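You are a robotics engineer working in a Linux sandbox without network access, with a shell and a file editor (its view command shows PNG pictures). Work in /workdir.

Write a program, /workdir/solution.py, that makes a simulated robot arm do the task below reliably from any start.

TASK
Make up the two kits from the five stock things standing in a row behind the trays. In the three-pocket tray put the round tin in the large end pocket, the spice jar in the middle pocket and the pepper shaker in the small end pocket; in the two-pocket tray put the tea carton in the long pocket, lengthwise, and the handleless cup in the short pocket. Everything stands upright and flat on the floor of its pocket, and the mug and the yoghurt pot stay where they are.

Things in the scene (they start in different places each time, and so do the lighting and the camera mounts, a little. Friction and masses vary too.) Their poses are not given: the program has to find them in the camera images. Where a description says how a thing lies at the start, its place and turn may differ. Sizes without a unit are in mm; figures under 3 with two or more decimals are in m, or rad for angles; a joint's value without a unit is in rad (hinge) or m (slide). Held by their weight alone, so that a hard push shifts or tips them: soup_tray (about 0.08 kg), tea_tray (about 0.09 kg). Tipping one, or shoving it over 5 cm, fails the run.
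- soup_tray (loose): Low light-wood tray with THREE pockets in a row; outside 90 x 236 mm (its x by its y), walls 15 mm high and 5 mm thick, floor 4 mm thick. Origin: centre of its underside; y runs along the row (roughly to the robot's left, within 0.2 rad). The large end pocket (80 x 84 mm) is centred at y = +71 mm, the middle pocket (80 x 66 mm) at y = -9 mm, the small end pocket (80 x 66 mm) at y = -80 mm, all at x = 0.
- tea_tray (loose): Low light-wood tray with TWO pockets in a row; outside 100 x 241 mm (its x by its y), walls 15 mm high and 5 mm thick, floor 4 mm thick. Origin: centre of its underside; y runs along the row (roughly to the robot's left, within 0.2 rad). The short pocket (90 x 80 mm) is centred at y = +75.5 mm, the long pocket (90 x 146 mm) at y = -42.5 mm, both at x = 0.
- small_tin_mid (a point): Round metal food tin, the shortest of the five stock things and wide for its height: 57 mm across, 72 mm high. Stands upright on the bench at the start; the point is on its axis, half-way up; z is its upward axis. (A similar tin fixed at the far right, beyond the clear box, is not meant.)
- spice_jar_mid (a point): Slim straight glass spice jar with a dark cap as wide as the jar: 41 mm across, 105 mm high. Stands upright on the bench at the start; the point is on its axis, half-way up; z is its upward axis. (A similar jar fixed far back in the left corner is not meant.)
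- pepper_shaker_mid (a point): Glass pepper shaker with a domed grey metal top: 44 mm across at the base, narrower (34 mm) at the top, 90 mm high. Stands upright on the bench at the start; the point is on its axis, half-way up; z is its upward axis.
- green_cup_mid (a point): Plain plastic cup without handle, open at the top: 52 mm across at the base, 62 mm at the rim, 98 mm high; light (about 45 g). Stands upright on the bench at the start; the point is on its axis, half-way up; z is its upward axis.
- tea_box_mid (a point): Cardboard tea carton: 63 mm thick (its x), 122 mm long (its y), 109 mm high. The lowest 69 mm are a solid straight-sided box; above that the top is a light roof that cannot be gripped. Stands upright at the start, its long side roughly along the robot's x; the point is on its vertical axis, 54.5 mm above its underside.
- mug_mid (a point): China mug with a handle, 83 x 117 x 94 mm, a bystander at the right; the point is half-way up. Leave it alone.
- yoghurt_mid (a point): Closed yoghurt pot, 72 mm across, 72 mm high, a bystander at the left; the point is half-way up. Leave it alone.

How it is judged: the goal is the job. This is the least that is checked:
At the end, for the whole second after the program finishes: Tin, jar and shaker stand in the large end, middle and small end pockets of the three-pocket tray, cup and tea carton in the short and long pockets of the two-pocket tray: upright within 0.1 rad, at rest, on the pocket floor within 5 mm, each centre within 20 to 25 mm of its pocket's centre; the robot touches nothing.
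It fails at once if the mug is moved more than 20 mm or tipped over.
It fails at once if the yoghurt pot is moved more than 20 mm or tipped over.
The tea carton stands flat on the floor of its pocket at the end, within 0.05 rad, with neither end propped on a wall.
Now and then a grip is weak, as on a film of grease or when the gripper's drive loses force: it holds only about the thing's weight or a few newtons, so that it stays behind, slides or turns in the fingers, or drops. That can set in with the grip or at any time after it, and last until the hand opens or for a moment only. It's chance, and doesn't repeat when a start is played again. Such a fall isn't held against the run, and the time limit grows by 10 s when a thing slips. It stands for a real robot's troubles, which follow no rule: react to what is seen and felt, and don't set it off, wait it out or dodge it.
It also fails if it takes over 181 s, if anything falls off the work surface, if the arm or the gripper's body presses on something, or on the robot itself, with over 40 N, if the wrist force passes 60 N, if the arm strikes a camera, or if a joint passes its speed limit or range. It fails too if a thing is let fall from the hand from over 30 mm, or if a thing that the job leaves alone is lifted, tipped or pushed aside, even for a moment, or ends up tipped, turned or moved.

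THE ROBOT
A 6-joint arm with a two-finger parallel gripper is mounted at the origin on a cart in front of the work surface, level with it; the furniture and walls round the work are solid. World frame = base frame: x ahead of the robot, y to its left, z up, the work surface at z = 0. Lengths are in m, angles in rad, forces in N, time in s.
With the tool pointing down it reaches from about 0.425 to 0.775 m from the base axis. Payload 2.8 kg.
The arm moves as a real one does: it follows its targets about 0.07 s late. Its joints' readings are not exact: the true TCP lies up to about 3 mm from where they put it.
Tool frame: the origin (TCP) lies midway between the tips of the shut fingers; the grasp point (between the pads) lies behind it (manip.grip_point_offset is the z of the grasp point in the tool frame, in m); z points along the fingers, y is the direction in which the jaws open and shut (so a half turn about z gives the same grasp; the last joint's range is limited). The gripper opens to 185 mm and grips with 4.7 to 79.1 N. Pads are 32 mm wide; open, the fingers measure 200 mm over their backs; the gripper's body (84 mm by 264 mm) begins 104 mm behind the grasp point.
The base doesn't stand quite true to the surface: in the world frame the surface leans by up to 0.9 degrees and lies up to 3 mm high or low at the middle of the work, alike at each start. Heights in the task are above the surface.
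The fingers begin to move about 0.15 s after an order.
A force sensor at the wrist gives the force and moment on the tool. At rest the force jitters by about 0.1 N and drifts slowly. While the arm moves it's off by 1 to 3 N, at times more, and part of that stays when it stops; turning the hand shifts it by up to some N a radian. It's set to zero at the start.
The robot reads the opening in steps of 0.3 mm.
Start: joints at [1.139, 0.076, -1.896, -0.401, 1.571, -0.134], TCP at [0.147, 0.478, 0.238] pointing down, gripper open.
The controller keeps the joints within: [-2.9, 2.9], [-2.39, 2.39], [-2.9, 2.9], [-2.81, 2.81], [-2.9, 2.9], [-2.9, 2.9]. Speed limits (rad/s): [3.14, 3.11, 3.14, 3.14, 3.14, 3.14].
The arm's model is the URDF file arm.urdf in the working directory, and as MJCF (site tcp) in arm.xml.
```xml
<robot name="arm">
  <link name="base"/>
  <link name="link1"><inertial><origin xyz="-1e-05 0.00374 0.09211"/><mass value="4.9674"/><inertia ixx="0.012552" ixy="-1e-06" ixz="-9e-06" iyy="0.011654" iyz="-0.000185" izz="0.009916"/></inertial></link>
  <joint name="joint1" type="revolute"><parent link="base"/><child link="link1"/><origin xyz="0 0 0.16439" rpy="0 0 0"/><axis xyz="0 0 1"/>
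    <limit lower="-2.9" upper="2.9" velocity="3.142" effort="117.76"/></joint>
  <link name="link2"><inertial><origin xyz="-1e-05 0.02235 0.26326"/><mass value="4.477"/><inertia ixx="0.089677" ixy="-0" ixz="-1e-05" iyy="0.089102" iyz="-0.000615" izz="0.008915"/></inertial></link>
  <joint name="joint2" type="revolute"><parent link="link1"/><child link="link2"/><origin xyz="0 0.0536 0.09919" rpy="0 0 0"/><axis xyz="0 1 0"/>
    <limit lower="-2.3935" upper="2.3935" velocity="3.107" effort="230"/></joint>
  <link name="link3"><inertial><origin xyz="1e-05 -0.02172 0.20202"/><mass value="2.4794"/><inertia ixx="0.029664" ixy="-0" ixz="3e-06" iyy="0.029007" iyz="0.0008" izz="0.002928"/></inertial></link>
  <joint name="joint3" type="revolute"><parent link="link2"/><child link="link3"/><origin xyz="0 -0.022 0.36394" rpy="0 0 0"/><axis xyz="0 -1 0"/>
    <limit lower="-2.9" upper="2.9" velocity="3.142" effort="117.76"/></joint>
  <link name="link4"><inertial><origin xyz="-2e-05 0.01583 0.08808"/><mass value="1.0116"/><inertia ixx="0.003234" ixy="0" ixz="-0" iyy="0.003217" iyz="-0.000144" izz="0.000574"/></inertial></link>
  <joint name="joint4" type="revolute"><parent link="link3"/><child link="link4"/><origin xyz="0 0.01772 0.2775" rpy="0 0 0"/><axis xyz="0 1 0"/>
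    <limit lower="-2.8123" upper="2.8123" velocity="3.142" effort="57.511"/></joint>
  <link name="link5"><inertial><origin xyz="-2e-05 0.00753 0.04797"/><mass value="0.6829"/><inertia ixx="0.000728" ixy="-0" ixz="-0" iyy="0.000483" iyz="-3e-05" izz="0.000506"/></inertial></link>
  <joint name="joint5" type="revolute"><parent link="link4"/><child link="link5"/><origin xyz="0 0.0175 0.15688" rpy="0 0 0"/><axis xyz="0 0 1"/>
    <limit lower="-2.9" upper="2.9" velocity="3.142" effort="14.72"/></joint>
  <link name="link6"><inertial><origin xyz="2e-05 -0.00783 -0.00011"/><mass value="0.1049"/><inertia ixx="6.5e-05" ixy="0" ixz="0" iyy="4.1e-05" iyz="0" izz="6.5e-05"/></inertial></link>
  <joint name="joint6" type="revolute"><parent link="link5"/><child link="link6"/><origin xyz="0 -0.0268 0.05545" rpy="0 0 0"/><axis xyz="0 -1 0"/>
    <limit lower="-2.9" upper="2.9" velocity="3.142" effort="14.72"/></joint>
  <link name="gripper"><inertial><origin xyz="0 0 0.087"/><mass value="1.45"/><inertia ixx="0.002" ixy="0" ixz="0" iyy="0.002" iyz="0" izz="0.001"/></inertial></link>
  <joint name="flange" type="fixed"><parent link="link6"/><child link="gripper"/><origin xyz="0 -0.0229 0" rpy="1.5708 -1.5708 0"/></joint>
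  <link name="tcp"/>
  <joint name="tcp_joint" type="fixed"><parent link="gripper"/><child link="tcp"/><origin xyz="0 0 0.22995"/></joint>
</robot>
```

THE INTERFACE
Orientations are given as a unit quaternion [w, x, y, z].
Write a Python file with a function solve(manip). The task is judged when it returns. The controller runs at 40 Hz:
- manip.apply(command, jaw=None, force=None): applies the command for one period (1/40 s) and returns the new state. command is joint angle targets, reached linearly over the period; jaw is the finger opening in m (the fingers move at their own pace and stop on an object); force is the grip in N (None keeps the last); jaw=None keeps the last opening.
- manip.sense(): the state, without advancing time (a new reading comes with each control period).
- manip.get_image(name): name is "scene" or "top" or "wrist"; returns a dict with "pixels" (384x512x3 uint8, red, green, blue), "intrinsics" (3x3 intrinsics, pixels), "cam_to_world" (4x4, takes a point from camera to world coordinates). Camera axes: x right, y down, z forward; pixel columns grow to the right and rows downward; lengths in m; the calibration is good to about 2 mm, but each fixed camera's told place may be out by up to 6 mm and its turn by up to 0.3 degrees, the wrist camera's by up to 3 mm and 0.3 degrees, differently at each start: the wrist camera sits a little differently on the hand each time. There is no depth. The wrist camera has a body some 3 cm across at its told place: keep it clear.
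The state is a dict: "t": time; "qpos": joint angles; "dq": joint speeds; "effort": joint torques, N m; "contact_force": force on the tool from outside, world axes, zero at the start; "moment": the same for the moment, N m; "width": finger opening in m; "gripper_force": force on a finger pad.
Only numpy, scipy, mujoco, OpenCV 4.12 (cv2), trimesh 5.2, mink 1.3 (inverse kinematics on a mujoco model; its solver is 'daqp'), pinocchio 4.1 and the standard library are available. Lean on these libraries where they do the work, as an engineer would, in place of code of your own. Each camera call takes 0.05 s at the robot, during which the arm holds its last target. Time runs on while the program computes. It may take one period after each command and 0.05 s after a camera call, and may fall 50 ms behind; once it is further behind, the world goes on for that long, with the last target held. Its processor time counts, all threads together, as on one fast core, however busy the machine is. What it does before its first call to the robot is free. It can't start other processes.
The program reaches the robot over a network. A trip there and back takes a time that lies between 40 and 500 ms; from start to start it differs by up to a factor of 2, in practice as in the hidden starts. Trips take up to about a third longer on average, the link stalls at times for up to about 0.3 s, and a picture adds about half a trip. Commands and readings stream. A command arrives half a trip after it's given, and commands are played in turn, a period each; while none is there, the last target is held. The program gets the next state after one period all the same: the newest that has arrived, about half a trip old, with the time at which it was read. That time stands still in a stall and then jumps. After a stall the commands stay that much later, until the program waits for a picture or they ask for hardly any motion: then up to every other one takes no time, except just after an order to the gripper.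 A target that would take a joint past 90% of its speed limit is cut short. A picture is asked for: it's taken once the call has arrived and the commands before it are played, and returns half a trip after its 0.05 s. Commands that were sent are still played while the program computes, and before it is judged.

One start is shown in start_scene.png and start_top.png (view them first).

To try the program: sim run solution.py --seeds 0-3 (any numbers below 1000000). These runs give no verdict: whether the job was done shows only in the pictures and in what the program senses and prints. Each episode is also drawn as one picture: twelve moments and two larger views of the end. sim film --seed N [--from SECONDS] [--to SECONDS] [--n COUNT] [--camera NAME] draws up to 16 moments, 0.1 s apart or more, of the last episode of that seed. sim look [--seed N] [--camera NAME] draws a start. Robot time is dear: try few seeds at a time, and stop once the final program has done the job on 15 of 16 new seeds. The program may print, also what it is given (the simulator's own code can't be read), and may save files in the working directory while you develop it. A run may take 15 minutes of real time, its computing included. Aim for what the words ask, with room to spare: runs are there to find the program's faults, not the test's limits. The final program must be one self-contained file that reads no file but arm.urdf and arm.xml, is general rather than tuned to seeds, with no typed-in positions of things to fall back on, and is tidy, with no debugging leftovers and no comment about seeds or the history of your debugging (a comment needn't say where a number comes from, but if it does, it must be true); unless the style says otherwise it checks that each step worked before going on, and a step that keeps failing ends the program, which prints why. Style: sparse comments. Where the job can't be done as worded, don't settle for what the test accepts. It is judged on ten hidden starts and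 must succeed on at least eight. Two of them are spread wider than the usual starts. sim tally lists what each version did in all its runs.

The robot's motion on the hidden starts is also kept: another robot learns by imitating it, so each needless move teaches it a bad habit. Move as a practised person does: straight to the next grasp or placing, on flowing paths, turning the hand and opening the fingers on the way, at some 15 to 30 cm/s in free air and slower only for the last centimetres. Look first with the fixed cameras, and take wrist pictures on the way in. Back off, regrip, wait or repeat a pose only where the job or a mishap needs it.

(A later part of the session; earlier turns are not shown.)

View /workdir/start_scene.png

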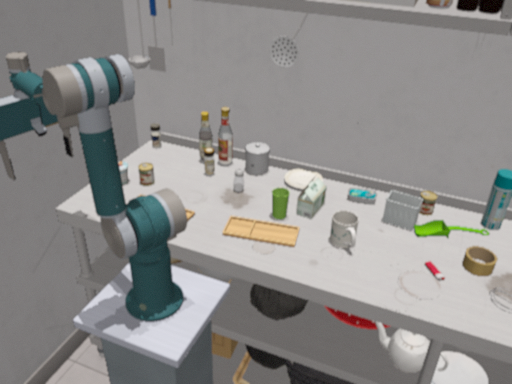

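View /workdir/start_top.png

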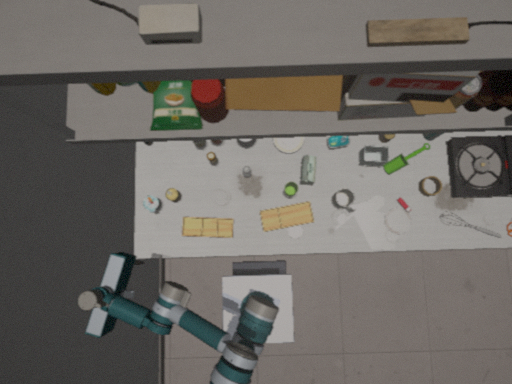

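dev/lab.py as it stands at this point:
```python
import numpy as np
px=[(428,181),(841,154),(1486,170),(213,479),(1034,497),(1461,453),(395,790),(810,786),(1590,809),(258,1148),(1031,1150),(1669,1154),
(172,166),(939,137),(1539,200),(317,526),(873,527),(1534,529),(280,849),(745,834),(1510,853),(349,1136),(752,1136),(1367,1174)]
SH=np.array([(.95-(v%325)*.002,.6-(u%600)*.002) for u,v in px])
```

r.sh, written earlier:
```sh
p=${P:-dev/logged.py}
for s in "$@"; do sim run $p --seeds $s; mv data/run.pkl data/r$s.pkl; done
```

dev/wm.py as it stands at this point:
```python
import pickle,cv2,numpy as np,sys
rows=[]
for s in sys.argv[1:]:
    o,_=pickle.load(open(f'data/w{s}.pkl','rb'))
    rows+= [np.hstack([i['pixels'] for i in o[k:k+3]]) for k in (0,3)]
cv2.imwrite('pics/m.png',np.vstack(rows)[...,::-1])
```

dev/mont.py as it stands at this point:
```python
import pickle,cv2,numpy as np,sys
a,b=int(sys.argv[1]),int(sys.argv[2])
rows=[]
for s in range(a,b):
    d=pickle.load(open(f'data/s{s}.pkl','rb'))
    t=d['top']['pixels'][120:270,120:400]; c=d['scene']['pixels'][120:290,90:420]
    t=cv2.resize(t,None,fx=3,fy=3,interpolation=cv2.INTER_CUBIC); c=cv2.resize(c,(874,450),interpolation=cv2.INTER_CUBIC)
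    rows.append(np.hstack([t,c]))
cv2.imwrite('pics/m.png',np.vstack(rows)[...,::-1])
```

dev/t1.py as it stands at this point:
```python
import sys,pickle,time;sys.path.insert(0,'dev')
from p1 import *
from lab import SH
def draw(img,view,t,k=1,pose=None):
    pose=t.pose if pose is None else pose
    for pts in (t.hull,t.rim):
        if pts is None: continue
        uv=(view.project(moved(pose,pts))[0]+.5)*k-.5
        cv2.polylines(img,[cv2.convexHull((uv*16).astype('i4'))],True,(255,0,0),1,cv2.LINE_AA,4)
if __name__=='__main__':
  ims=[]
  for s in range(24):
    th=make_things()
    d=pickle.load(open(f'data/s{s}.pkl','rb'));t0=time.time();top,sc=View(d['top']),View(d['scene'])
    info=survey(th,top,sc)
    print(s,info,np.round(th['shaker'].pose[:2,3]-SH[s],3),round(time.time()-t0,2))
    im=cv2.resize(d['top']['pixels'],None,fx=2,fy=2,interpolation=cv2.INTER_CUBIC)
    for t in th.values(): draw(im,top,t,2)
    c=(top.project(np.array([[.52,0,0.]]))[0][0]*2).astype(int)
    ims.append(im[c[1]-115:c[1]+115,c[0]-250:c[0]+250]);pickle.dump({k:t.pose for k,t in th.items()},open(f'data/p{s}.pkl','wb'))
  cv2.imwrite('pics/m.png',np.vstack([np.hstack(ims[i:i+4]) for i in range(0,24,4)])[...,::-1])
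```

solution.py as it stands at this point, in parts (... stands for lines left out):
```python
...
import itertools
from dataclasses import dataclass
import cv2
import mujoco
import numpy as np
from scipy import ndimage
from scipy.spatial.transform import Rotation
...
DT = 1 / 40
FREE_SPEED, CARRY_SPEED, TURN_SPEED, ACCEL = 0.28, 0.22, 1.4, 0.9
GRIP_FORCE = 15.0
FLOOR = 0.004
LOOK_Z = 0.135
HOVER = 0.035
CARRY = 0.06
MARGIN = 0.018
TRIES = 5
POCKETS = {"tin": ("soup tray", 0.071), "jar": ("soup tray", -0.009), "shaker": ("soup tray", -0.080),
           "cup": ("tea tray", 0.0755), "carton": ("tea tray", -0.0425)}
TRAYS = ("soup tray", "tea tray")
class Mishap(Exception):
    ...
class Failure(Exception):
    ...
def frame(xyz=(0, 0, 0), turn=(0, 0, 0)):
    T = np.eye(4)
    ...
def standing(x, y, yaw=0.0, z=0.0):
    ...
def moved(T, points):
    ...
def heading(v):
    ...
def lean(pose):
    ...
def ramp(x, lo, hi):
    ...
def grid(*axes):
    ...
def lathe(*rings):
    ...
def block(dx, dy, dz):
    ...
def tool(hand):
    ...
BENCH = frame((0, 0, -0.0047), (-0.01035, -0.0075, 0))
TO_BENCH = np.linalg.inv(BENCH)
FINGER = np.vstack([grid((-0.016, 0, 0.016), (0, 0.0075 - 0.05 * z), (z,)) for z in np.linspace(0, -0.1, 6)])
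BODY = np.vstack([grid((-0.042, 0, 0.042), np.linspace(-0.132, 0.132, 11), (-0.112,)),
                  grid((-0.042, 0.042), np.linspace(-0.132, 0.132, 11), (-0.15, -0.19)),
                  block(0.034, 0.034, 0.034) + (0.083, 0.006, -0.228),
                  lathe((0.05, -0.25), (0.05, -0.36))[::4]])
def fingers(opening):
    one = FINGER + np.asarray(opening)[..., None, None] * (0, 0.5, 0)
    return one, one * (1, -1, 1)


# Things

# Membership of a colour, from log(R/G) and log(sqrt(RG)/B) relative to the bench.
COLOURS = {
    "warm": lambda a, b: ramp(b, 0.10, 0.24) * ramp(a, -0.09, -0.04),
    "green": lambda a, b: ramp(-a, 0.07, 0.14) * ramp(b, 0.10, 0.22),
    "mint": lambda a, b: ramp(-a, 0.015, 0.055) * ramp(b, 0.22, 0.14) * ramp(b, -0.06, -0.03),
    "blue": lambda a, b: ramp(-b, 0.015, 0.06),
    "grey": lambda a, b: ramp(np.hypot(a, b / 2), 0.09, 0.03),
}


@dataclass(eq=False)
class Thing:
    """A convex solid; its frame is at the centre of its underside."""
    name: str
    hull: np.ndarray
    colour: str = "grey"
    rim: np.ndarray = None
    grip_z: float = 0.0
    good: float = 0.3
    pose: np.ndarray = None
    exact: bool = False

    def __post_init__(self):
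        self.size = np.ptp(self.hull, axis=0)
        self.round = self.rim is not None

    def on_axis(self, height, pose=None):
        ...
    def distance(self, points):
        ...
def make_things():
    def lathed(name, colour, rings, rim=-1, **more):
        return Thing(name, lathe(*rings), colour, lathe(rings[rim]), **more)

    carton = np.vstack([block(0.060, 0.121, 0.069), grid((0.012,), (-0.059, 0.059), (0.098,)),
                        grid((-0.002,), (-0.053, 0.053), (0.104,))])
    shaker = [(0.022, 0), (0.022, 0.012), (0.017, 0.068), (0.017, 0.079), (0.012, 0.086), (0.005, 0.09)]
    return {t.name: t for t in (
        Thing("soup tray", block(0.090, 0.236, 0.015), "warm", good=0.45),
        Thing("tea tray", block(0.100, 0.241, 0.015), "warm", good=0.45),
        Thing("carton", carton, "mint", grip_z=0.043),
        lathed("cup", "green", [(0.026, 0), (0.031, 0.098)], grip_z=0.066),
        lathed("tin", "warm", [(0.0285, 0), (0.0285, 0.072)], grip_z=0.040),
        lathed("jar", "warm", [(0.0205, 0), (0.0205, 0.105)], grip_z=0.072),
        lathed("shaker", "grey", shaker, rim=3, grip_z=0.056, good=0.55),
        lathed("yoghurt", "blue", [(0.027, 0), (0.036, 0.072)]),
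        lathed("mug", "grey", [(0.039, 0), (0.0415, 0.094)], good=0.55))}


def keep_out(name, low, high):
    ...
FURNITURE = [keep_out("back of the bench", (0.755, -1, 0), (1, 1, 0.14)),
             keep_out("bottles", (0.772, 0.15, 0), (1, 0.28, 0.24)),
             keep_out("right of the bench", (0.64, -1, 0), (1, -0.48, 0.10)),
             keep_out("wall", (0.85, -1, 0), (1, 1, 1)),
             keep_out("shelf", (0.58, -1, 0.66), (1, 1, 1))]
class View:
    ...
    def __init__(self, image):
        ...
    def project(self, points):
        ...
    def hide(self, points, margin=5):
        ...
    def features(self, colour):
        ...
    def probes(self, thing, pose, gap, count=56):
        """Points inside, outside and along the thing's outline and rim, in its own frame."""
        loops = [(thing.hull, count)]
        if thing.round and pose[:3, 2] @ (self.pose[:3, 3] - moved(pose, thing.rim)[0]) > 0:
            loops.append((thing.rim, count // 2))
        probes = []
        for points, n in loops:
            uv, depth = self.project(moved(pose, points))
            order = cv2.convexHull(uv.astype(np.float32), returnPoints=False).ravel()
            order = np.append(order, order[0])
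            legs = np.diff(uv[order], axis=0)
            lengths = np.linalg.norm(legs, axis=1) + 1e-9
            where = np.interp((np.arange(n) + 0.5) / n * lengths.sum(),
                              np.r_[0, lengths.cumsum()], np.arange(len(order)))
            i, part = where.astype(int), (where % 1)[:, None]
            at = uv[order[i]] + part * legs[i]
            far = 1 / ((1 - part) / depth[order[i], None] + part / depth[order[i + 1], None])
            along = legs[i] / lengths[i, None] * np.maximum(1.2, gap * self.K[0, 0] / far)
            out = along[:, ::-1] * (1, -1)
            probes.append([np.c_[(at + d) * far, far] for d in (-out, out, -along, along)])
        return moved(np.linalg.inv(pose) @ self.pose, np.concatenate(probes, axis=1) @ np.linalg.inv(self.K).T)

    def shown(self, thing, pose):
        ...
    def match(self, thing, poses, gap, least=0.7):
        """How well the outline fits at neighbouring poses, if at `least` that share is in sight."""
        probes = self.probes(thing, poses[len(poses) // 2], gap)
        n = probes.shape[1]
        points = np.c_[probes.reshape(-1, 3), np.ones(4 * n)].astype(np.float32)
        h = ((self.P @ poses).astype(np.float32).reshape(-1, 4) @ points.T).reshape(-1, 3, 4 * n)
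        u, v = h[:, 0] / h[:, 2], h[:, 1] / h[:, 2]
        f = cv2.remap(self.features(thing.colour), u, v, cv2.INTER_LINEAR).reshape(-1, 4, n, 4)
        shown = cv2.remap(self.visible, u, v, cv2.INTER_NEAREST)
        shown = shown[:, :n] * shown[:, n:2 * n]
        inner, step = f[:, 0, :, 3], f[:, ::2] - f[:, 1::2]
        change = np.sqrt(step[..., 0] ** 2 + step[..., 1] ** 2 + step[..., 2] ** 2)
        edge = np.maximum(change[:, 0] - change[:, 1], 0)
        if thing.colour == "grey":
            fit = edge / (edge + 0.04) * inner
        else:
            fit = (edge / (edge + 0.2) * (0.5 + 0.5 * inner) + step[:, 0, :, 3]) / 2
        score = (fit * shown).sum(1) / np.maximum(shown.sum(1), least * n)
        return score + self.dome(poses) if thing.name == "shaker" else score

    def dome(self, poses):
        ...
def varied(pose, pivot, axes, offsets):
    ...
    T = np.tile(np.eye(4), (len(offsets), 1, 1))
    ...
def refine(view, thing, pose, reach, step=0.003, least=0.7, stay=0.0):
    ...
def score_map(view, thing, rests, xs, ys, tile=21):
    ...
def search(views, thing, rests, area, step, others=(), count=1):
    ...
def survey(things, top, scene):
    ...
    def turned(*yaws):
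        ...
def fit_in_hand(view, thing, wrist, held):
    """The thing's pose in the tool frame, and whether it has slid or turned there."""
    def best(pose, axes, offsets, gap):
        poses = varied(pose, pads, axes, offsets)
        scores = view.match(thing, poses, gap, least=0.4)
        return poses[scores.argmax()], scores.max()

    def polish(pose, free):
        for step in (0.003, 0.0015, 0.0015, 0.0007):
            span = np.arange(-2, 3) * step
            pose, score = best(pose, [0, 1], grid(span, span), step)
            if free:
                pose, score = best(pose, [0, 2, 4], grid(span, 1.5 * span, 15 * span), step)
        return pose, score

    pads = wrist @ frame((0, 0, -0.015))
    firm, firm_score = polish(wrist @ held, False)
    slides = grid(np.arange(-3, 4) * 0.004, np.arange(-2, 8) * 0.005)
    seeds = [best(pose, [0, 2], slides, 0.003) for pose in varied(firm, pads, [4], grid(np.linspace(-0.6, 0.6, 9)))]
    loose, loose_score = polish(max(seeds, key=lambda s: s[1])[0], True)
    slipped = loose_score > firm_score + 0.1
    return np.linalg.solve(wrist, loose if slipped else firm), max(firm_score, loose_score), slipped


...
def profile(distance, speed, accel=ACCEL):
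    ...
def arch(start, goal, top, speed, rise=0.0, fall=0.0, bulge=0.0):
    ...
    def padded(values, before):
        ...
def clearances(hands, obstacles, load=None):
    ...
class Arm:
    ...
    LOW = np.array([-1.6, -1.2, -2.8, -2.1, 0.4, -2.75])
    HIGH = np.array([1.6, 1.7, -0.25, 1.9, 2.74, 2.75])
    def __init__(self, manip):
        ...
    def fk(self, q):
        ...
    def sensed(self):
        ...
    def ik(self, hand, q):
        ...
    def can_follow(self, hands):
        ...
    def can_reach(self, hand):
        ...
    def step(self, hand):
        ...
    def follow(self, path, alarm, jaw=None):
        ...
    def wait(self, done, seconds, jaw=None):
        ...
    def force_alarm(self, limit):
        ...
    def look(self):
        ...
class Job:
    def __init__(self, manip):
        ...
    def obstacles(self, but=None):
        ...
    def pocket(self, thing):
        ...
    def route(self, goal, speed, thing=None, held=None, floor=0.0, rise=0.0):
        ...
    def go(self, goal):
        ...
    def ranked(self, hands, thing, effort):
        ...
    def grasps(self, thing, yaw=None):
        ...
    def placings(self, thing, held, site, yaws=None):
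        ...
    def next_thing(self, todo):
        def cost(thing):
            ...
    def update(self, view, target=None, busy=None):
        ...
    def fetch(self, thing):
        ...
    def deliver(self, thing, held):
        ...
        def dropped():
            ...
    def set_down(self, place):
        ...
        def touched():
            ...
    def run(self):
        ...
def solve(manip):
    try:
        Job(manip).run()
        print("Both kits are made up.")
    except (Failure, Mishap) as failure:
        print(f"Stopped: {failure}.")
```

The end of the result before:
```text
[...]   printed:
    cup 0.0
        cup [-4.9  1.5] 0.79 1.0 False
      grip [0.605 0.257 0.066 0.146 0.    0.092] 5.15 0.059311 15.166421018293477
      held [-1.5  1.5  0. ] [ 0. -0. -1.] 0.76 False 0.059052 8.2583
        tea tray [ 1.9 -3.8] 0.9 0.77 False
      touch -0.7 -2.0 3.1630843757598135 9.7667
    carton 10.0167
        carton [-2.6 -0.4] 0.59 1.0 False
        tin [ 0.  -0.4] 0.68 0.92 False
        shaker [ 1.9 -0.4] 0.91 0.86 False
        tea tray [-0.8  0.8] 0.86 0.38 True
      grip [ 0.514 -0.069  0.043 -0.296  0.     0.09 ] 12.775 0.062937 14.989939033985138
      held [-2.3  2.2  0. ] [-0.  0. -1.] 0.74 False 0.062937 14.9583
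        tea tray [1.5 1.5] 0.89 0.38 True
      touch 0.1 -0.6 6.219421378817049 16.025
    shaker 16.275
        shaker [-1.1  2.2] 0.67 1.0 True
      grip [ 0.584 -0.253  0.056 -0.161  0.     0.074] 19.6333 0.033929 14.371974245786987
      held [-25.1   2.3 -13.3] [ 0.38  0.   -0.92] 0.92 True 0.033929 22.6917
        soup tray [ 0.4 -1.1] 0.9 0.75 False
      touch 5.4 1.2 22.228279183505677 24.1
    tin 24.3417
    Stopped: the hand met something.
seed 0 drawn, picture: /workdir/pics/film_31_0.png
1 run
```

```bash
cd /workdir; cat > dev/show.py <<'E'
import sys,pickle;sys.path[:0]=['.']
from solution import *
def draw(img,view,t,pose,k=1,col=(255,0,0)):
    for pts in (t.hull,t.rim):
        if pts is None: continue
        uv,d=view.project(moved(pose,pts))
        if d.min()<.02: continue
        cv2.polylines(img,[cv2.convexHull((((uv+.5)*k-.5)*16).astype('i4'))],True,col,1,cv2.LINE_AA,4)
if __name__=='__main__':
    pics,log,fin=pickle.load(open(f'data/r{sys.argv[1]}.pkl','rb'));th=make_things();ims=[]
    for i,p in enumerate(pics):
        if i<2: continue
        img=p['pixels'].copy();v=View(p);P=pics[i+1]['poses'] if i+1<len(pics) else fin
        if len(sys.argv)>2:
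            for k,t in th.items(): draw(img,v,t,P[k])
        cv2.putText(img,f"{i} t={p['s']['t']:.1f}",(5,20),0,.6,(255,255,0),2);ims.append(img)
    while len(ims)%4: ims.append(ims[0]*0)
    cv2.imwrite('pics/m.png',np.vstack([np.hstack(ims[i:i+4]) for i in range(0,len(ims),4)])[...,::-1])
E
python dev/show.py 0
```

View /workdir/pics/m.png

View /workdir/pics/film_31_0.png

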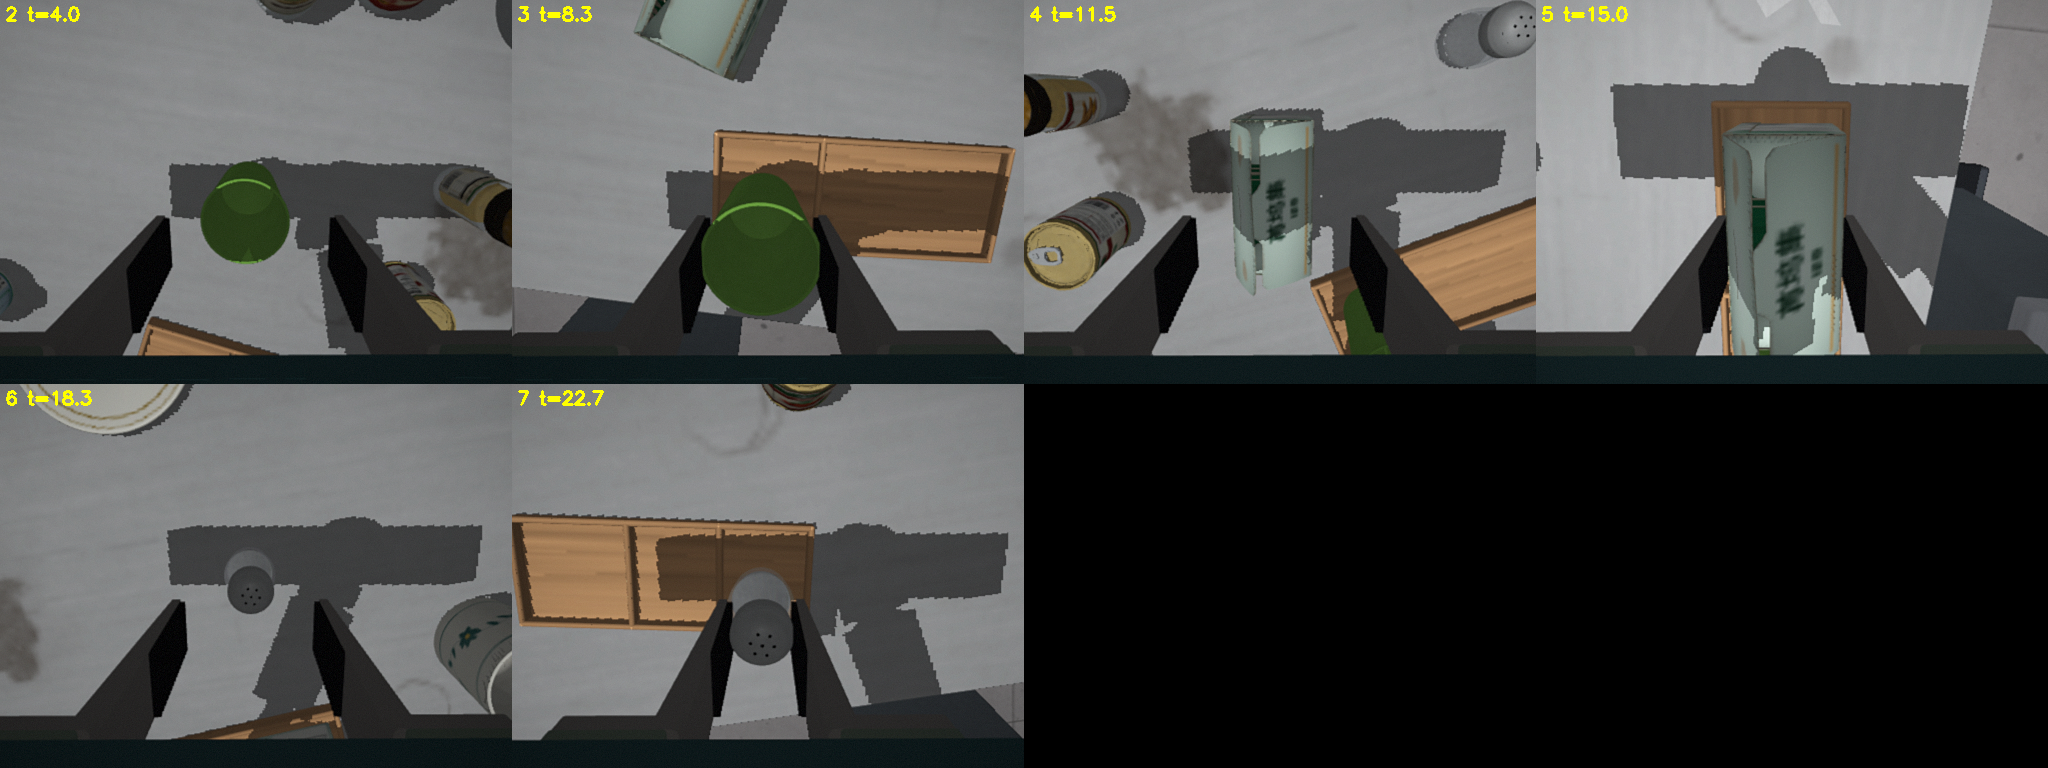

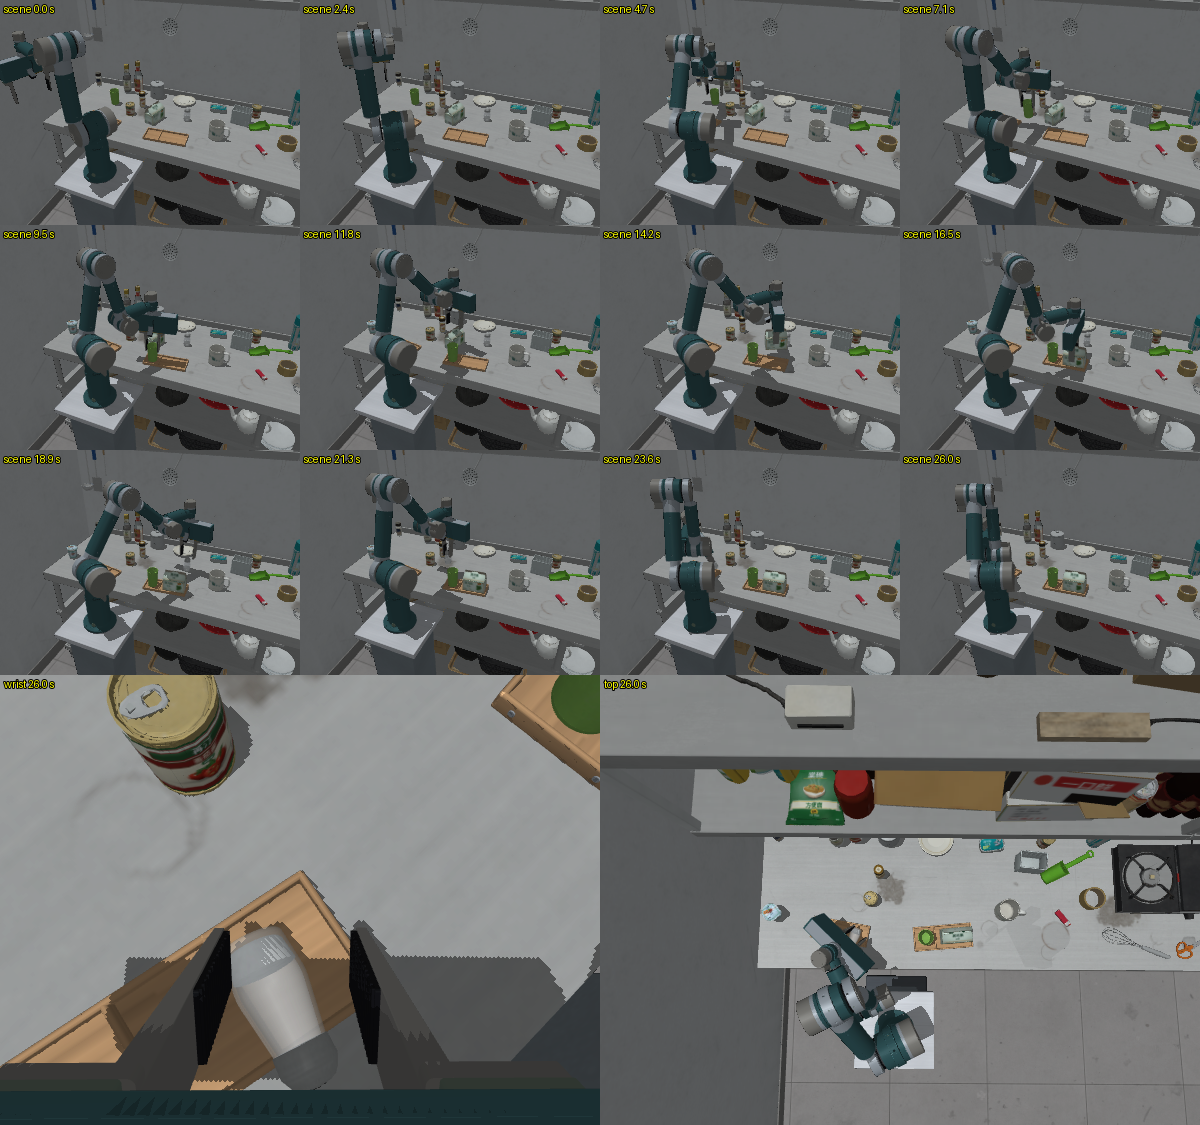

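```bash
cd /workdir; export OMP_NUM_THREADS=1; python - <<'E'
import sys,pickle,time;sys.path[:0]=['.','dev']
from solution import *
from show import draw
from scipy.optimize import differential_evolution as de
pics,log,fin=pickle.load(open('data/r0.pkl','rb'))
W=pickle.load(open('data/w2.pkl','rb'))[0];P2=pickle.load(open('data/p2.pkl','rb'))
class M:
    def sense(s): return pics[0]['s']
A=Arm(M())
def wr(p): return TO_BENCH@A.fk(p['s']['qpos'])
for p in pics[2:]: print((np.linalg.solve(wr(p),View(p).pose)[:3,3]*1e3).round(1))
ims=[pics[4],pics[6],pics[7],W[1],W[2]];V=[View(p) for p in ims]
for v,p in zip(V,ims):
    for f in fingers(p['s']['width']): v.hide(moved(wr(p),f),3)
    v.dome=lambda p:0
S=pics[7]['poses']['shaker'];H=frame((*wr(pics[7])[:2,3],wr(pics[7])[2,3]-.056));S2=frame((-.006,-.002,0))@P2['shaker']
base=[S,S,H,S2,S2];idx=[0,1,2,3,4]
def mk(p):
    r=[(p[0],0),(p[1],p[2]-p[3]),(p[1],p[2]),(.017,p[4]),(.017,p[5]),(p[6],.087),(.004,.09)]
    return Thing('s',lathe(*r),'grey',lathe((.017,p[7])))
def T(p,i): return frame((p[8+2*idx[i]],p[9+2*idx[i]],0))@base[i]
def f(p):
    t=mk(p);return -sum(v.match(t,T(p,i)[None],.0006)[0] for i,v in enumerate(V))
r=de(f,[(.015,.022),(.020,.023),(.01,.035),(0,.01),(.06,.072),(.074,.084),(.008,.015),(.066,.082)]+[(-.005,.005)]*10,maxiter=400,popsize=8,seed=0,polish=False,tol=1e-4)
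print(r.x.round(4),r.fun);t=mk(r.x);o=[];o2=[]
for i,v in enumerate(V):
    img=cv2.resize((255*(ims[i]['pixels']/255)**.7).astype('u1'),None,fx=4,fy=4,interpolation=cv2.INTER_CUBIC);raw=img.copy();draw(img,v,t,T(r.x,i),4)
    c=np.clip((v.project(moved(T(r.x,i),t.hull))[0].mean(0)*4).astype(int),(200,240),(1848,1296));o.append(img[c[1]-240:c[1]+240,c[0]-200:c[0]+200]);o2.append(raw[c[1]-240:c[1]+240,c[0]-200:c[0]+200])
cv2.imwrite('pics/m.png',np.vstack([np.hstack(o),np.hstack(o2)])[...,::-1])
E
```

View /workdir/pics/m.png

```text
[  82.6    6.2 -210.8]
[  82.8    6.3 -211.7]
[  82.1    6.9 -210.5]
[  82.7    6.4 -212. ]
[  82.     6.6 -210.5]
[  82.6    6.3 -211.6]
[ 0.0162  0.0201  0.0283  0.004   0.067   0.0784  0.0113  0.0784  0.0007
 -0.0014  0.0015 -0.001  -0.0006 -0.0008 -0.0008  0.0007  0.0003 -0.0002] -3.6282819607539594
```

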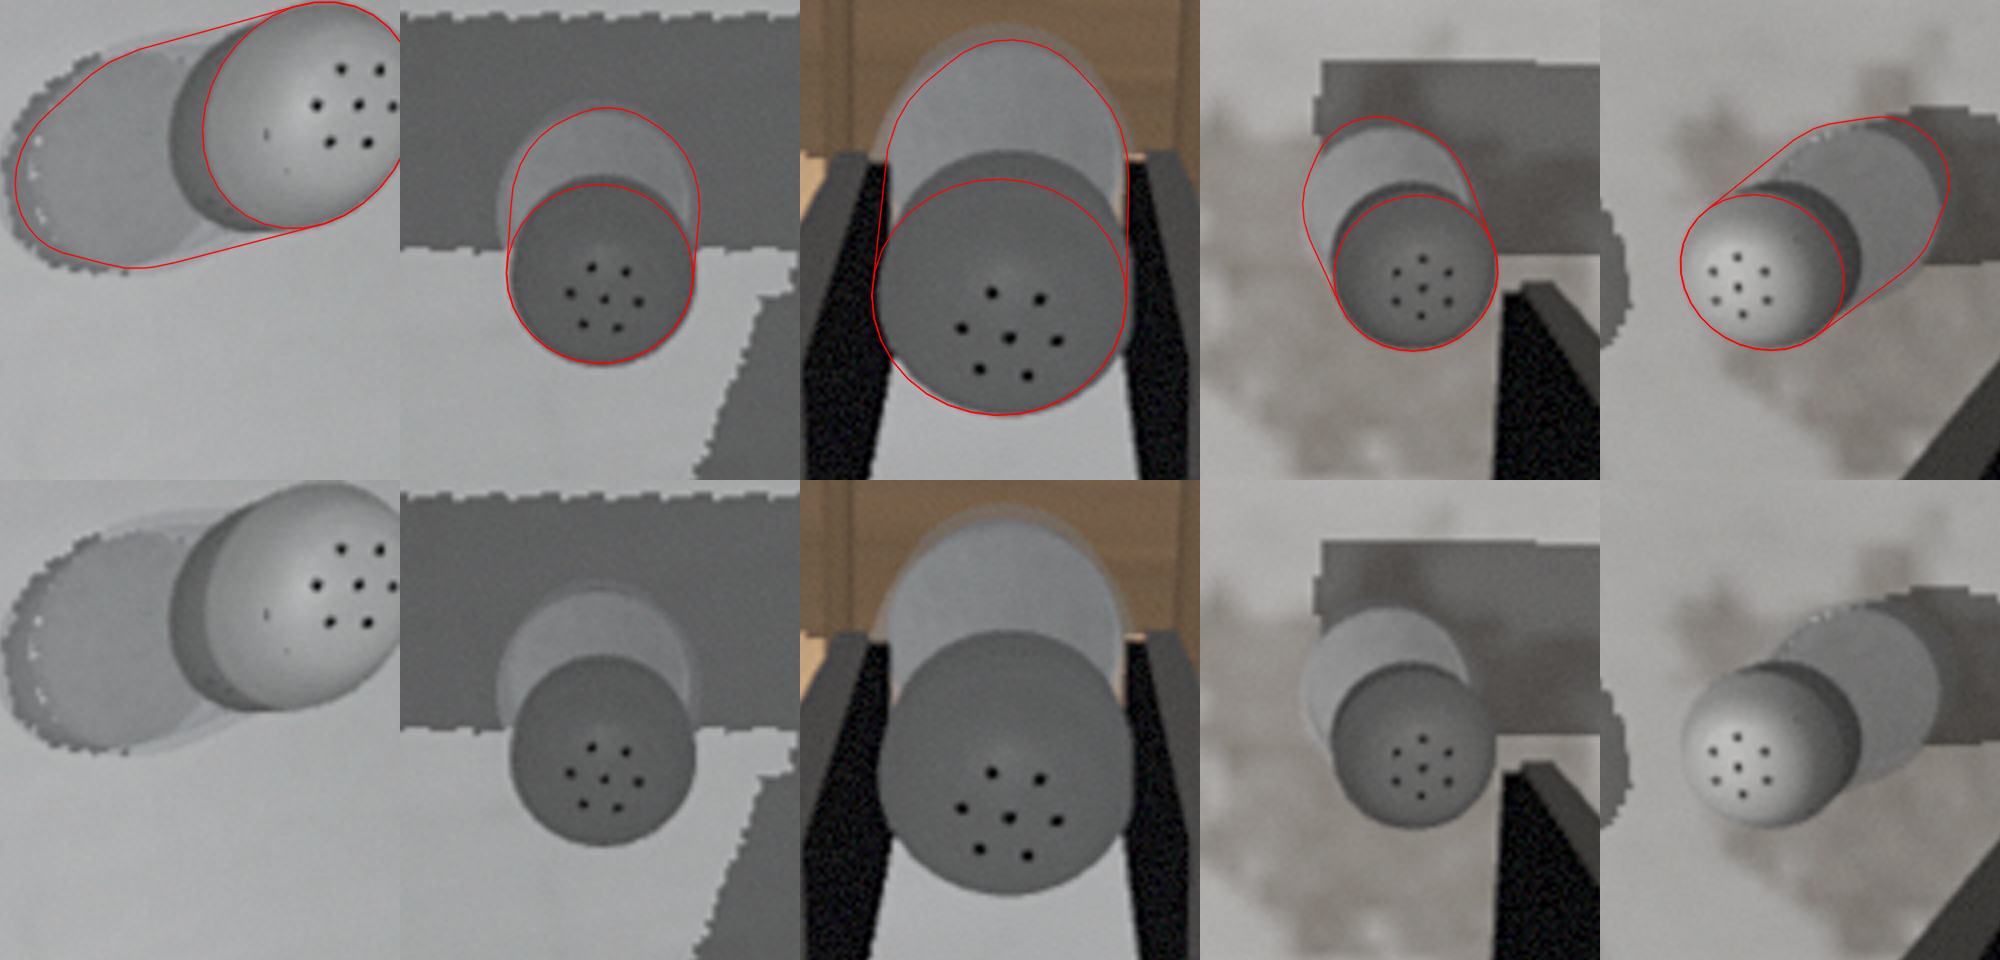

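```bash
cd /workdir; export OMP_NUM_THREADS=1; cat > dev/fitsh.py <<'E'
import sys,pickle,time;sys.path[:0]=['.','dev']
from solution import *
from show import draw
from scipy.optimize import differential_evolution as de
pics,log,fin=pickle.load(open('data/r0.pkl','rb'))
W=pickle.load(open('data/w2.pkl','rb'))[0];P2=pickle.load(open('data/p2.pkl','rb'))
class M:
    def sense(s): return pics[0]['s']
A=Arm(M())
def wr(p): return TO_BENCH@A.fk(p['s']['qpos'])
ims=[pics[4],pics[6],pics[7],W[1],W[2]];V=[View(p) for p in ims]
for v,p in zip(V,ims):
    for f in fingers(p['s']['width']): v.hide(moved(wr(p),f),3)
S=pics[7]['poses']['shaker'];H=frame((*wr(pics[7])[:2,3],wr(pics[7])[2,3]-.056));S2=frame((-.006,-.002,0))@P2['shaker']
base=[S,S,H,S2,S2]
def mk(p):
    cap=[(p[7],p[4]),(p[7],p[5]),(p[6],.087),(.004,.09)]
    return Thing('s',lathe((p[0],0.004),(p[1],p[2]),(p[1],p[3]),*cap),'grey',lathe(*cap))
def T(p,i): return frame((p[8+2*i],p[9+2*i],0))@base[i]
def f(p):
    t=mk(p);return -sum(v.match(t,T(p,i)[None],.0006)[0] for i,v in enumerate(V))
r=de(f,[(.015,.022),(.018,.022),(.005,.025),(.015,.04),(.06,.072),(.072,.084),(.008,.015),(.0165,.0175)]+[(-.005,.005)]*10,maxiter=400,popsize=8,seed=0,polish=False,tol=1e-4)
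print(r.x.round(4),r.fun);t=mk(r.x);o=[]
for i,v in enumerate(V):
    img=cv2.resize((255*(ims[i]['pixels']/255)**.7).astype('u1'),None,fx=4,fy=4,interpolation=cv2.INTER_CUBIC);draw(img,v,t,T(r.x,i),4)
    c=np.clip((v.project(moved(T(r.x,i),t.hull))[0].mean(0)*4).astype(int),(200,240),(1848,1296));o.append(img[c[1]-240:c[1]+240,c[0]-200:c[0]+200])
cv2.imwrite('pics/m.png',np.hstack(o)[...,::-1])
E
python dev/fitsh.py
```

View /workdir/pics/m.png

```text
[ 0.0181  0.0199  0.0117  0.0202  0.0623  0.0738  0.0093  0.0172  0.0008
 -0.0041 -0.0008 -0.0007 -0.0024 -0.0007 -0.0024 -0.0001 -0.0014  0.0024] -3.8152835604009594
```

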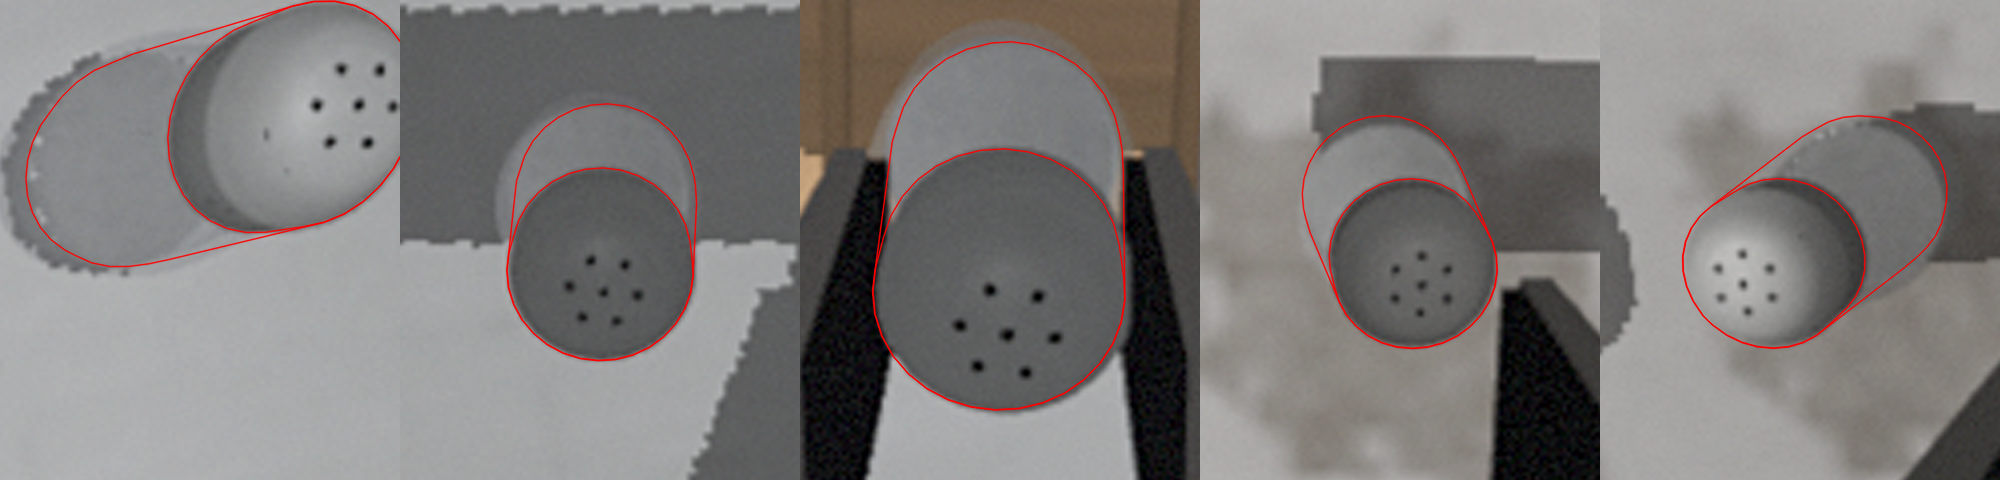

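```bash
cd /workdir; export OMP_NUM_THREADS=1; python - <<'E'
s=open('solution.py').read()
s=s.replace('''    exact: bool = False

    def __post_init__(self):
        self.size = np.ptp(self.hull, axis=0)
''','''    exact: bool = False
    size: np.ndarray = None

    def __post_init__(self):
        self.size = np.ptp(self.hull, axis=0) if self.size is None else np.array(self.size)
''')
s=s.replace('''    def lathed(name, colour, rings, rim=-1, **more):
        return Thing(name, lathe(*rings), colour, lathe(rings[rim]), **more)''','''    def lathed(name, colour, rings, lid=1, **more):
        return Thing(name, lathe(*rings), colour, lathe(*rings[-lid:]), **more)''')
s=s.replace('''    shaker = [(0.022, 0), (0.022, 0.012), (0.017, 0.068), (0.017, 0.079), (0.012, 0.086), (0.005, 0.09)]
''','''    shaker = [(0.018, 0), (0.0203, 0.012), (0.0203, 0.022),
              (0.0172, 0.0625), (0.0172, 0.075), (0.0135, 0.083), (0.0093, 0.087), (0.004, 0.09)]
''')
s=s.replace('''shaker, rim=3, grip_z=0.056, good=0.55)''','''shaker, lid=5, grip_z=0.056, good=0.55, size=(0.044, 0.044, 0.09))''')
s=s.replace('''carton, "mint", grip_z=0.043)''','''carton, "mint", grip_z=0.043, size=(0.063, 0.122, 0.109))''')
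s=s.replace('''        if thing.round and pose[:3, 2] @ (self.pose[:3, 3] - moved(pose, thing.rim)[0]) > 0:''','''        if thing.round and np.linalg.solve(pose, self.pose[:, 3])[2] > 0:''')
s=s.replace('''if thing.name == "shaker" else score''','''if thing.name == "shaker" and self.pose[2, 3] > 0.8 else score''')
s=s.replace('''        scores = view.match(thing, poses, gap, least=0.4)
''','''        turn = np.linalg.norm(poses[:, :3, 2] - (wrist @ held)[:3, 2], axis=1)
        scores = view.match(thing, poses, gap, least=0.4) - 0.25 * turn
''')
s=s.replace('''    slipped = loose_score >''','''    print("   ", np.round([firm_score, loose_score], 2), (np.linalg.solve(wrist, loose) - held)[:3, 2:].T.round(3).tolist())  #DBG
    slipped = loose_score >''')
s=s.replace('''        print(f"Stopped: {failure}.")''','''        print(f"Stopped: {failure}.")
        j = JOB[0]; a = j.arm; a.wait(lambda: False, .4, jaw=0.1)  #DBG
        a.follow(arch(a.hand, np.r_[a.hand[:2], .2, a.hand[3:]], .2, .2), lambda: False); a.look(); manip.get_image("top"); manip.get_image("scene")  #DBG''')
open('solution.py','w').write(s)
E
cat > dev/t2.py <<'E'
import sys,pickle,time;sys.path[:0]=['.','dev']
import solution as S
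from solution import *
from lab import SH
_s=S.search
def spy(views,thing,rests,area,step,others=(),count=1):
    r=_s(views,thing,rests,area,step,others,max(count,2));info[thing.name]=[round(float(x[1]),2) for x in r[:2]];return r
S.search=spy
for s in range(24):
    th=make_things();info={}
    d=pickle.load(open(f'data/s{s}.pkl','rb'));t0=time.time();survey(th,View(d['top']),View(d['scene']))
    P=pickle.load(open(f'data/p{s}.pkl','rb'))
    print(s,list(info.values())[1:],np.round(th['shaker'].pose[:2,3]-SH[s],3),max((round(float(abs(t.pose-P[k])[:2,3].max()),3),k) for k,t in th.items() if k!='shaker'),round(time.time()-t0,2))
E
python dev/t2.py; sh dev/r.sh 0 2 20
```

```text
0 [[0.79, 0.16], [0.6, 0.13], [0.63, 0.14], [0.68, 0.37], [0.64, 0.22], [1.48, 1.14], [1.68, 0.85]] [-0.004  0.   ] (0.001, 'carton') 0.82
1 [[0.83, 0.17], [0.56, 0.12], [0.61, 0.14], [0.68, 0.37], [0.6, 0.18], [1.49, 0.99], [1.45, 0.99]] [ 0.006 -0.002] (0.001, 'carton') 0.78
2 [[0.69, 0.15], [0.63, 0.15], [0.55, 0.2], [0.61, 0.35], [0.6, 0.2], [1.45, 1.11], [1.41, 1.13]] [0.002 0.   ] (0.001, 'carton') 0.83
3 [[0.71, 0.15], [0.61, 0.14], [0.6, 0.14], [0.57, 0.35], [0.72, 0.17], [1.5, 1.19], [1.79, 0.88]] [-0.006 -0.006] (0.001, 'carton') 0.8
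4 [[0.74, 0.16], [0.71, 0.14], [0.38, 0.15], [0.61, 0.28], [0.45, 0.15], [1.52, 1.16], [1.77, 1.09]] [-0.006  0.004] (0.002, 'carton') 0.89
5 [[0.65, 0.15], [0.56, 0.16], [0.42, 0.14], [0.63, 0.32], [0.55, 0.29], [1.57, 1.3], [1.76, 0.97]] [ 0.006 -0.002] (0.001, 'tea tray') 0.8
6 [[0.54, 0.16], [0.6, 0.11], [0.27, 0.12], [0.52, 0.22], [0.39, 0.16], [1.56, 0.98], [1.53, 0.9]] [-0.006  0.002] (0.001, 'carton') 0.8
7 [[0.7, 0.16], [0.66, 0.11], [0.39, 0.12], [0.63, 0.34], [0.59, 0.15], [1.57, 0.97], [1.79, 0.99]] [-0.006 -0.004] (0.001, 'carton') 0.81
8 [[0.7, 0.16], [0.56, 0.17], [0.46, 0.14], [0.63, 0.37], [0.62, 0.23], [1.49, 1.08], [1.63, 0.82]] [0. 0.] (0.002, 'carton') 0.9
9 [[0.73, 0.14], [0.69, 0.13], [0.44, 0.17], [0.56, 0.33], [0.56, 0.15], [1.58, 0.95], [1.63, 1.07]] [-0.004  0.   ] (0.007, 'mug') 0.85
10 [[0.76, 0.17], [0.49, 0.13], [0.56, 0.14], [0.62, 0.33], [0.59, 0.18], [1.32, 1.03], [1.39, 0.93]] [0.    0.002] (0.004, 'carton') 0.91
11 [[0.76, 0.16], [0.67, 0.17], [0.62, 0.14], [0.68, 0.35], [0.61, 0.44], [1.49, 1.07], [1.46, 1.13]] [-0.004  0.006] (0.0, 'yoghurt') 0.94
12 [[0.72, 0.16], [0.61, 0.13], [0.41, 0.16], [0.63, 0.36], [0.63, 0.24], [1.56, 1.16], [1.7, 1.03]] [-0.002 -0.004] (0.001, 'carton') 0.92
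13 [[0.73, 0.15], [0.55, 0.16], [0.58, 0.15], [0.68, 0.33], [0.63, 0.18], [1.49, 1.07], [1.66, 0.94]] [ 0.004 -0.002] (0.001, 'carton') 0.91
14 [[0.73, 0.16], [0.56, 0.15], [0.58, 0.14], [0.61, 0.38], [0.63, 0.3], [1.35, 1.03], [1.42, 0.87]] [-0.002 -0.006] (0.001, 'carton') 0.82
15 [[0.53, 0.15], [0.49, 0.15], [0.3, 0.13], [0.51, 0.27], [0.43, 0.14], [1.58, 1.16], [1.56, 0.81]] [ 0.   -0.01] (0.001, 'carton') 0.89
16 [[0.7, 0.16], [0.62, 0.16], [0.51, 0.16], [0.59, 0.37], [0.65, 0.32], [1.57, 1.11], [1.63, 1.05]] [-0.002  0.002] (0.001, 'carton') 1.04
17 [[0.68, 0.16], [0.46, 0.14], [0.65, 0.13], [0.6, 0.34], [0.57, 0.15], [1.52, 1.11], [1.35, 0.99]] [-0.006  0.004] (0.007, 'carton') 1.02
18 [[0.72, 0.15], [0.57, 0.13], [0.59, 0.15], [0.64, 0.36], [0.63, 0.19], [1.44, 1.12], [1.6, 0.84]] [-0.008  0.   ] (0.003, 'carton') 0.98
19 [[0.71, 0.16], [0.58, 0.15], [0.6, 0.04], [0.64, 0.35], [0.64, 0.2], [1.44, 1.07], [1.57, 0.84]] [-0.01  -0.006] (0.001, 'carton') 1.03
20 [[0.7, 0.14], [0.54, 0.12], [0.63, 0.08], [0.58, 0.39], [0.67, 0.13], [1.31, 0.94], [1.16, 1.15]] [-0.004 -0.004] (0.002, 'carton') 1.04
21 [[0.63, 0.14], [0.53, 0.11], [0.49, 0.08], [0.51, 0.28], [0.59, 0.14], [1.61, 1.07], [1.5, 1.1]] [ 0.004 -0.002] (0.002, 'carton') 0.99
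22 [[0.7, 0.15], [0.65, 0.14], [0.43, 0.15], [0.62, 0.31], [0.53, 0.14], [1.44, 1.14], [1.65, 0.98]] [0. 0.] (0.002, 'carton') 0.85
23 [[0.8, 0.16], [0.68, 0.16], [0.56, 0.06], [0.66, 0.34], [0.68, 0.25], [1.17, 0.98], [1.42, 1.07]] [-0.012 -0.01 ] (0.001, 'carton') 0.81
seed 0: ran (14.82 s, 0.88 s of it while the program computed)
  peaks (forces smoothed over 0.04 s; joint_speed as a share of its limit): {'wrist_N': 11.35, 'joint_speed': 0.43}
  printed:
    cup 0.0
        cup [-4.9  1.5] 0.79 1.0 False
      grip [0.605 0.257 0.066 0.146 0.    0.092] 5.2417 0.059311 15.165882862238504
        [0.75 0.79] [[-0.012, -0.0, 0.0], [-0.002, 0.002, 0.003]]
      held [-1.5  1.5 -0. ] [-0. -0. -1.] 0.79 False 0.059052 8.3417
        tea tray [ 1.9 -3.8] 0.9 0.77 False
      touch -0.8 -1.8 3.534867923231862 10.3917
    carton 10.65
    Stopped: the hand met something.
seed 0 drawn, picture: /workdir/pics/film_32_0.png
1 run
seed 2: ran (48.73 s, 1.23 s of it while the program computed)
  peaks (forces smoothed over 0.04 s; joint_speed as a share of its limit): {'wrist_N': 8.01, 'joint_speed': 0.6}
  printed:
    cup 0.0
        cup [-5.2 -0.4] 0.68 1.0 False
        carton [-8.3  0. ] 0.41 1.0 False
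        shaker [-8.6 -4.9] 0.7 1.0 False
      grip [0.584 0.178 0.066 0.044 0.    0.092] 5.2583 0.059052 15.1363565914653
        [0.68 0.79] [[0.012, -0.0, 0.0], [-0.003, 0.001, 0.002]]
      held [-3.1  0.8  1.8] [ 0.01 -0.   -1.  ] 0.79 True 0.058793000000000005 7.5
        tea tray [ 2.6 -1.5] 0.9 0.73 False
      touch -2.6 -3.7 3.519716605894571 9.375
    shaker 9.625
        shaker [1.1 1.9] 0.8 1.0 True
      grip [0.605 0.025 0.056 0.038 0.    0.074] 12.325 0.033411 14.882895356645918
        [0.58 0.93] [[0.043, 0.0, 0.001], [-0.005, 0.002, 0.001]]
      held [-5.2  1.5  0.6] [ 0.04  0.   -1.  ] 0.93 True 0.033411 14.2917
        soup tray [ 3.  -0.4] 0.78 0.7 False
      touch -1.3 -2.1 3.0396996105279825 16.3667
    carton 16.6167
        carton [-4.5  0. ] 0.57 1.0 True
      grip [ 0.642  0.301  0.043 -0.088  0.     0.093] 20.2333 0.062937 14.977168142795563
        [0.57 0.7 ] [[0.081, 0.0, 0.003], [-0.001, 0.0, 0.001]]
      held [-0.6  0.   0.6] [ 0.08  0.   -1.  ] 0.7 True 0.062937 24.2
        jar [ 7.5 -3. ] 0.38 0.71 False
        tea tray [4.1 0.8] 0.86 0.32 True
      touch 4.0 0.6 5.219328437348541 25.0833
    jar 25.3333
        jar [-2.2  1.1] 0.47 1.0 True
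        tea tray [-3.7 -0.8] 0.86 0.45 True
      grip [ 0.603 -0.236  0.072  0.126  0.     0.071] 28.4667 0.040404 15.000695139169693
        [0.54 0.57] [[0.327, -0.0, 0.055], [-0.036, 0.001, -0.001]]
      held [-2.2  0.7  0. ] [-0.  0. -1.] 0.57 False 0.040404 31.6083
        soup tray [ 1.1 -1.1] 0.87 0.77 True
      touch -0.9 -1.8 3.836216167588883 33.3333
    tin 33.5833
        tin [ 5.3 -1.9] 0.77 1.0 False
      grip [ 0.585 -0.351  0.04  -0.042  0.     0.087] 37.825 0.05698 14.994678050279617
        [0.56 0.68] [[0.285, 0.0, 0.042], [-0.023, 0.0, 0.004]]
      held [-22.6   0.1   4. ] [ 0.29  0.   -0.96] 0.68 True 0.05698 42.1583
        soup tray [-1.5  0.8] 0.88 0.57 True
      touch [] -4.6 -0.4972028913691604 45.0083
    Stopped: it did not come down on the pocket's floor.
seed 2 drawn, picture: /workdir/pics/film_33_2.png
1 run
seed 20: ran (46.39 s, 1.07 s of it while the program computed)
  peaks (forces smoothed over 0.04 s; joint_speed as a share of its limit): {'wrist_N': 10.63, 'joint_speed': 0.57}
  printed:
    jar 0.0
        jar [3.8 5.2] 0.48 1.0 False
      grip [0.603 0.292 0.072 0.196 0.    0.071] 5.4917 0.040404 15.000331699848175
        [0.55 0.64] [[0.252, 0.0, 0.032], [-0.019, 0.001, -0.013]]
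      held [-1.5  0.8 -0. ] [ 0. -0. -1.] 0.64 False 0.040404 9.575
        soup tray [-1.5 -1.5] 0.89 0.8 False
      touch -0.3 -0.6 3.9844022741212135 11.3667
    cup 11.6167
        cup [-1.5  0. ] 0.81 1.0 False
        tin [0.  1.1] 0.72 1.0 False
      grip [ 0.542 -0.313  0.066 -0.022  0.     0.092] 14.3833 0.059570000000000005 15.076199866008722
        [0.73 0.8 ] [[-0.0, 0.0, 0.0], [-0.003, 0.001, 0.003]]
      held [-1.5  0.7  0. ] [-0.  0. -1.] 0.8 False 0.059570000000000005 18.0167
        yoghurt [ 0.4 -1.1] 0.39 1.0 False
        tea tray [-1.1  0.8] 0.9 0.79 False
      touch -0.4 -0.6 3.0237808867173896 19.95
    carton 20.1917
        carton [-3.8 -0.4] 0.59 1.0 False
      grip [0.596 0.092 0.043 0.257 0.    0.093] 23.275 0.062937 14.997076839208603
        [0.74 0.71] [[-0.024, 0.0, 0.0], [-0.001, 0.001, 0.001]]
      held [-1.5  1.5 -0. ] [-0.  0. -1.] 0.74 False 0.062937 25.5917
        tea tray [0.  0.4] 0.88 0.34 True
      touch -0.4 -1.5 4.28502959372207 27.75
    shaker 28.0
        shaker [1.9 4.9] 0.73 1.0 False
        tea tray [-0.4  0.4] 0.9 0.36 True
      grip [ 0.546 -0.014  0.056 -0.034  0.     0.074] 31.4333 0.033152 14.309348628709664
        [0.68 0.65] [[0.01, -0.0, 0.0], [0.0, -0.002, -0.003]]
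      held [ 0.  -1.5 -0. ] [ 0. -0. -1.] 0.68 False 0.033152 35.05
        soup tray [0.8 0. ] 0.9 0.64 True
      touch -0.2 -0.6 3.7763994256910536 36.1833
    tin 36.425
        tin [-0.8  0. ] 0.76 1.0 True
      grip [ 0.603 -0.245  0.04   0.115  0.     0.087] 39.9083 0.05698 14.674109816551208
        [0.52 0.7 ] [[0.277, 0.0, 0.039], [-0.02, -0.0, 0.0]]
      held [-19.9  -0.    0.1] [ 0.28  0.   -0.96] 0.7 True 0.05698 42.025
        soup tray [-0.7  0. ] 0.89 0.55 True
      touch 0.8 -0.6 3.494583369237117 43.55
    Both kits are made up.
seed 20 drawn, picture: /workdir/pics/film_34_20.png
1 run
```

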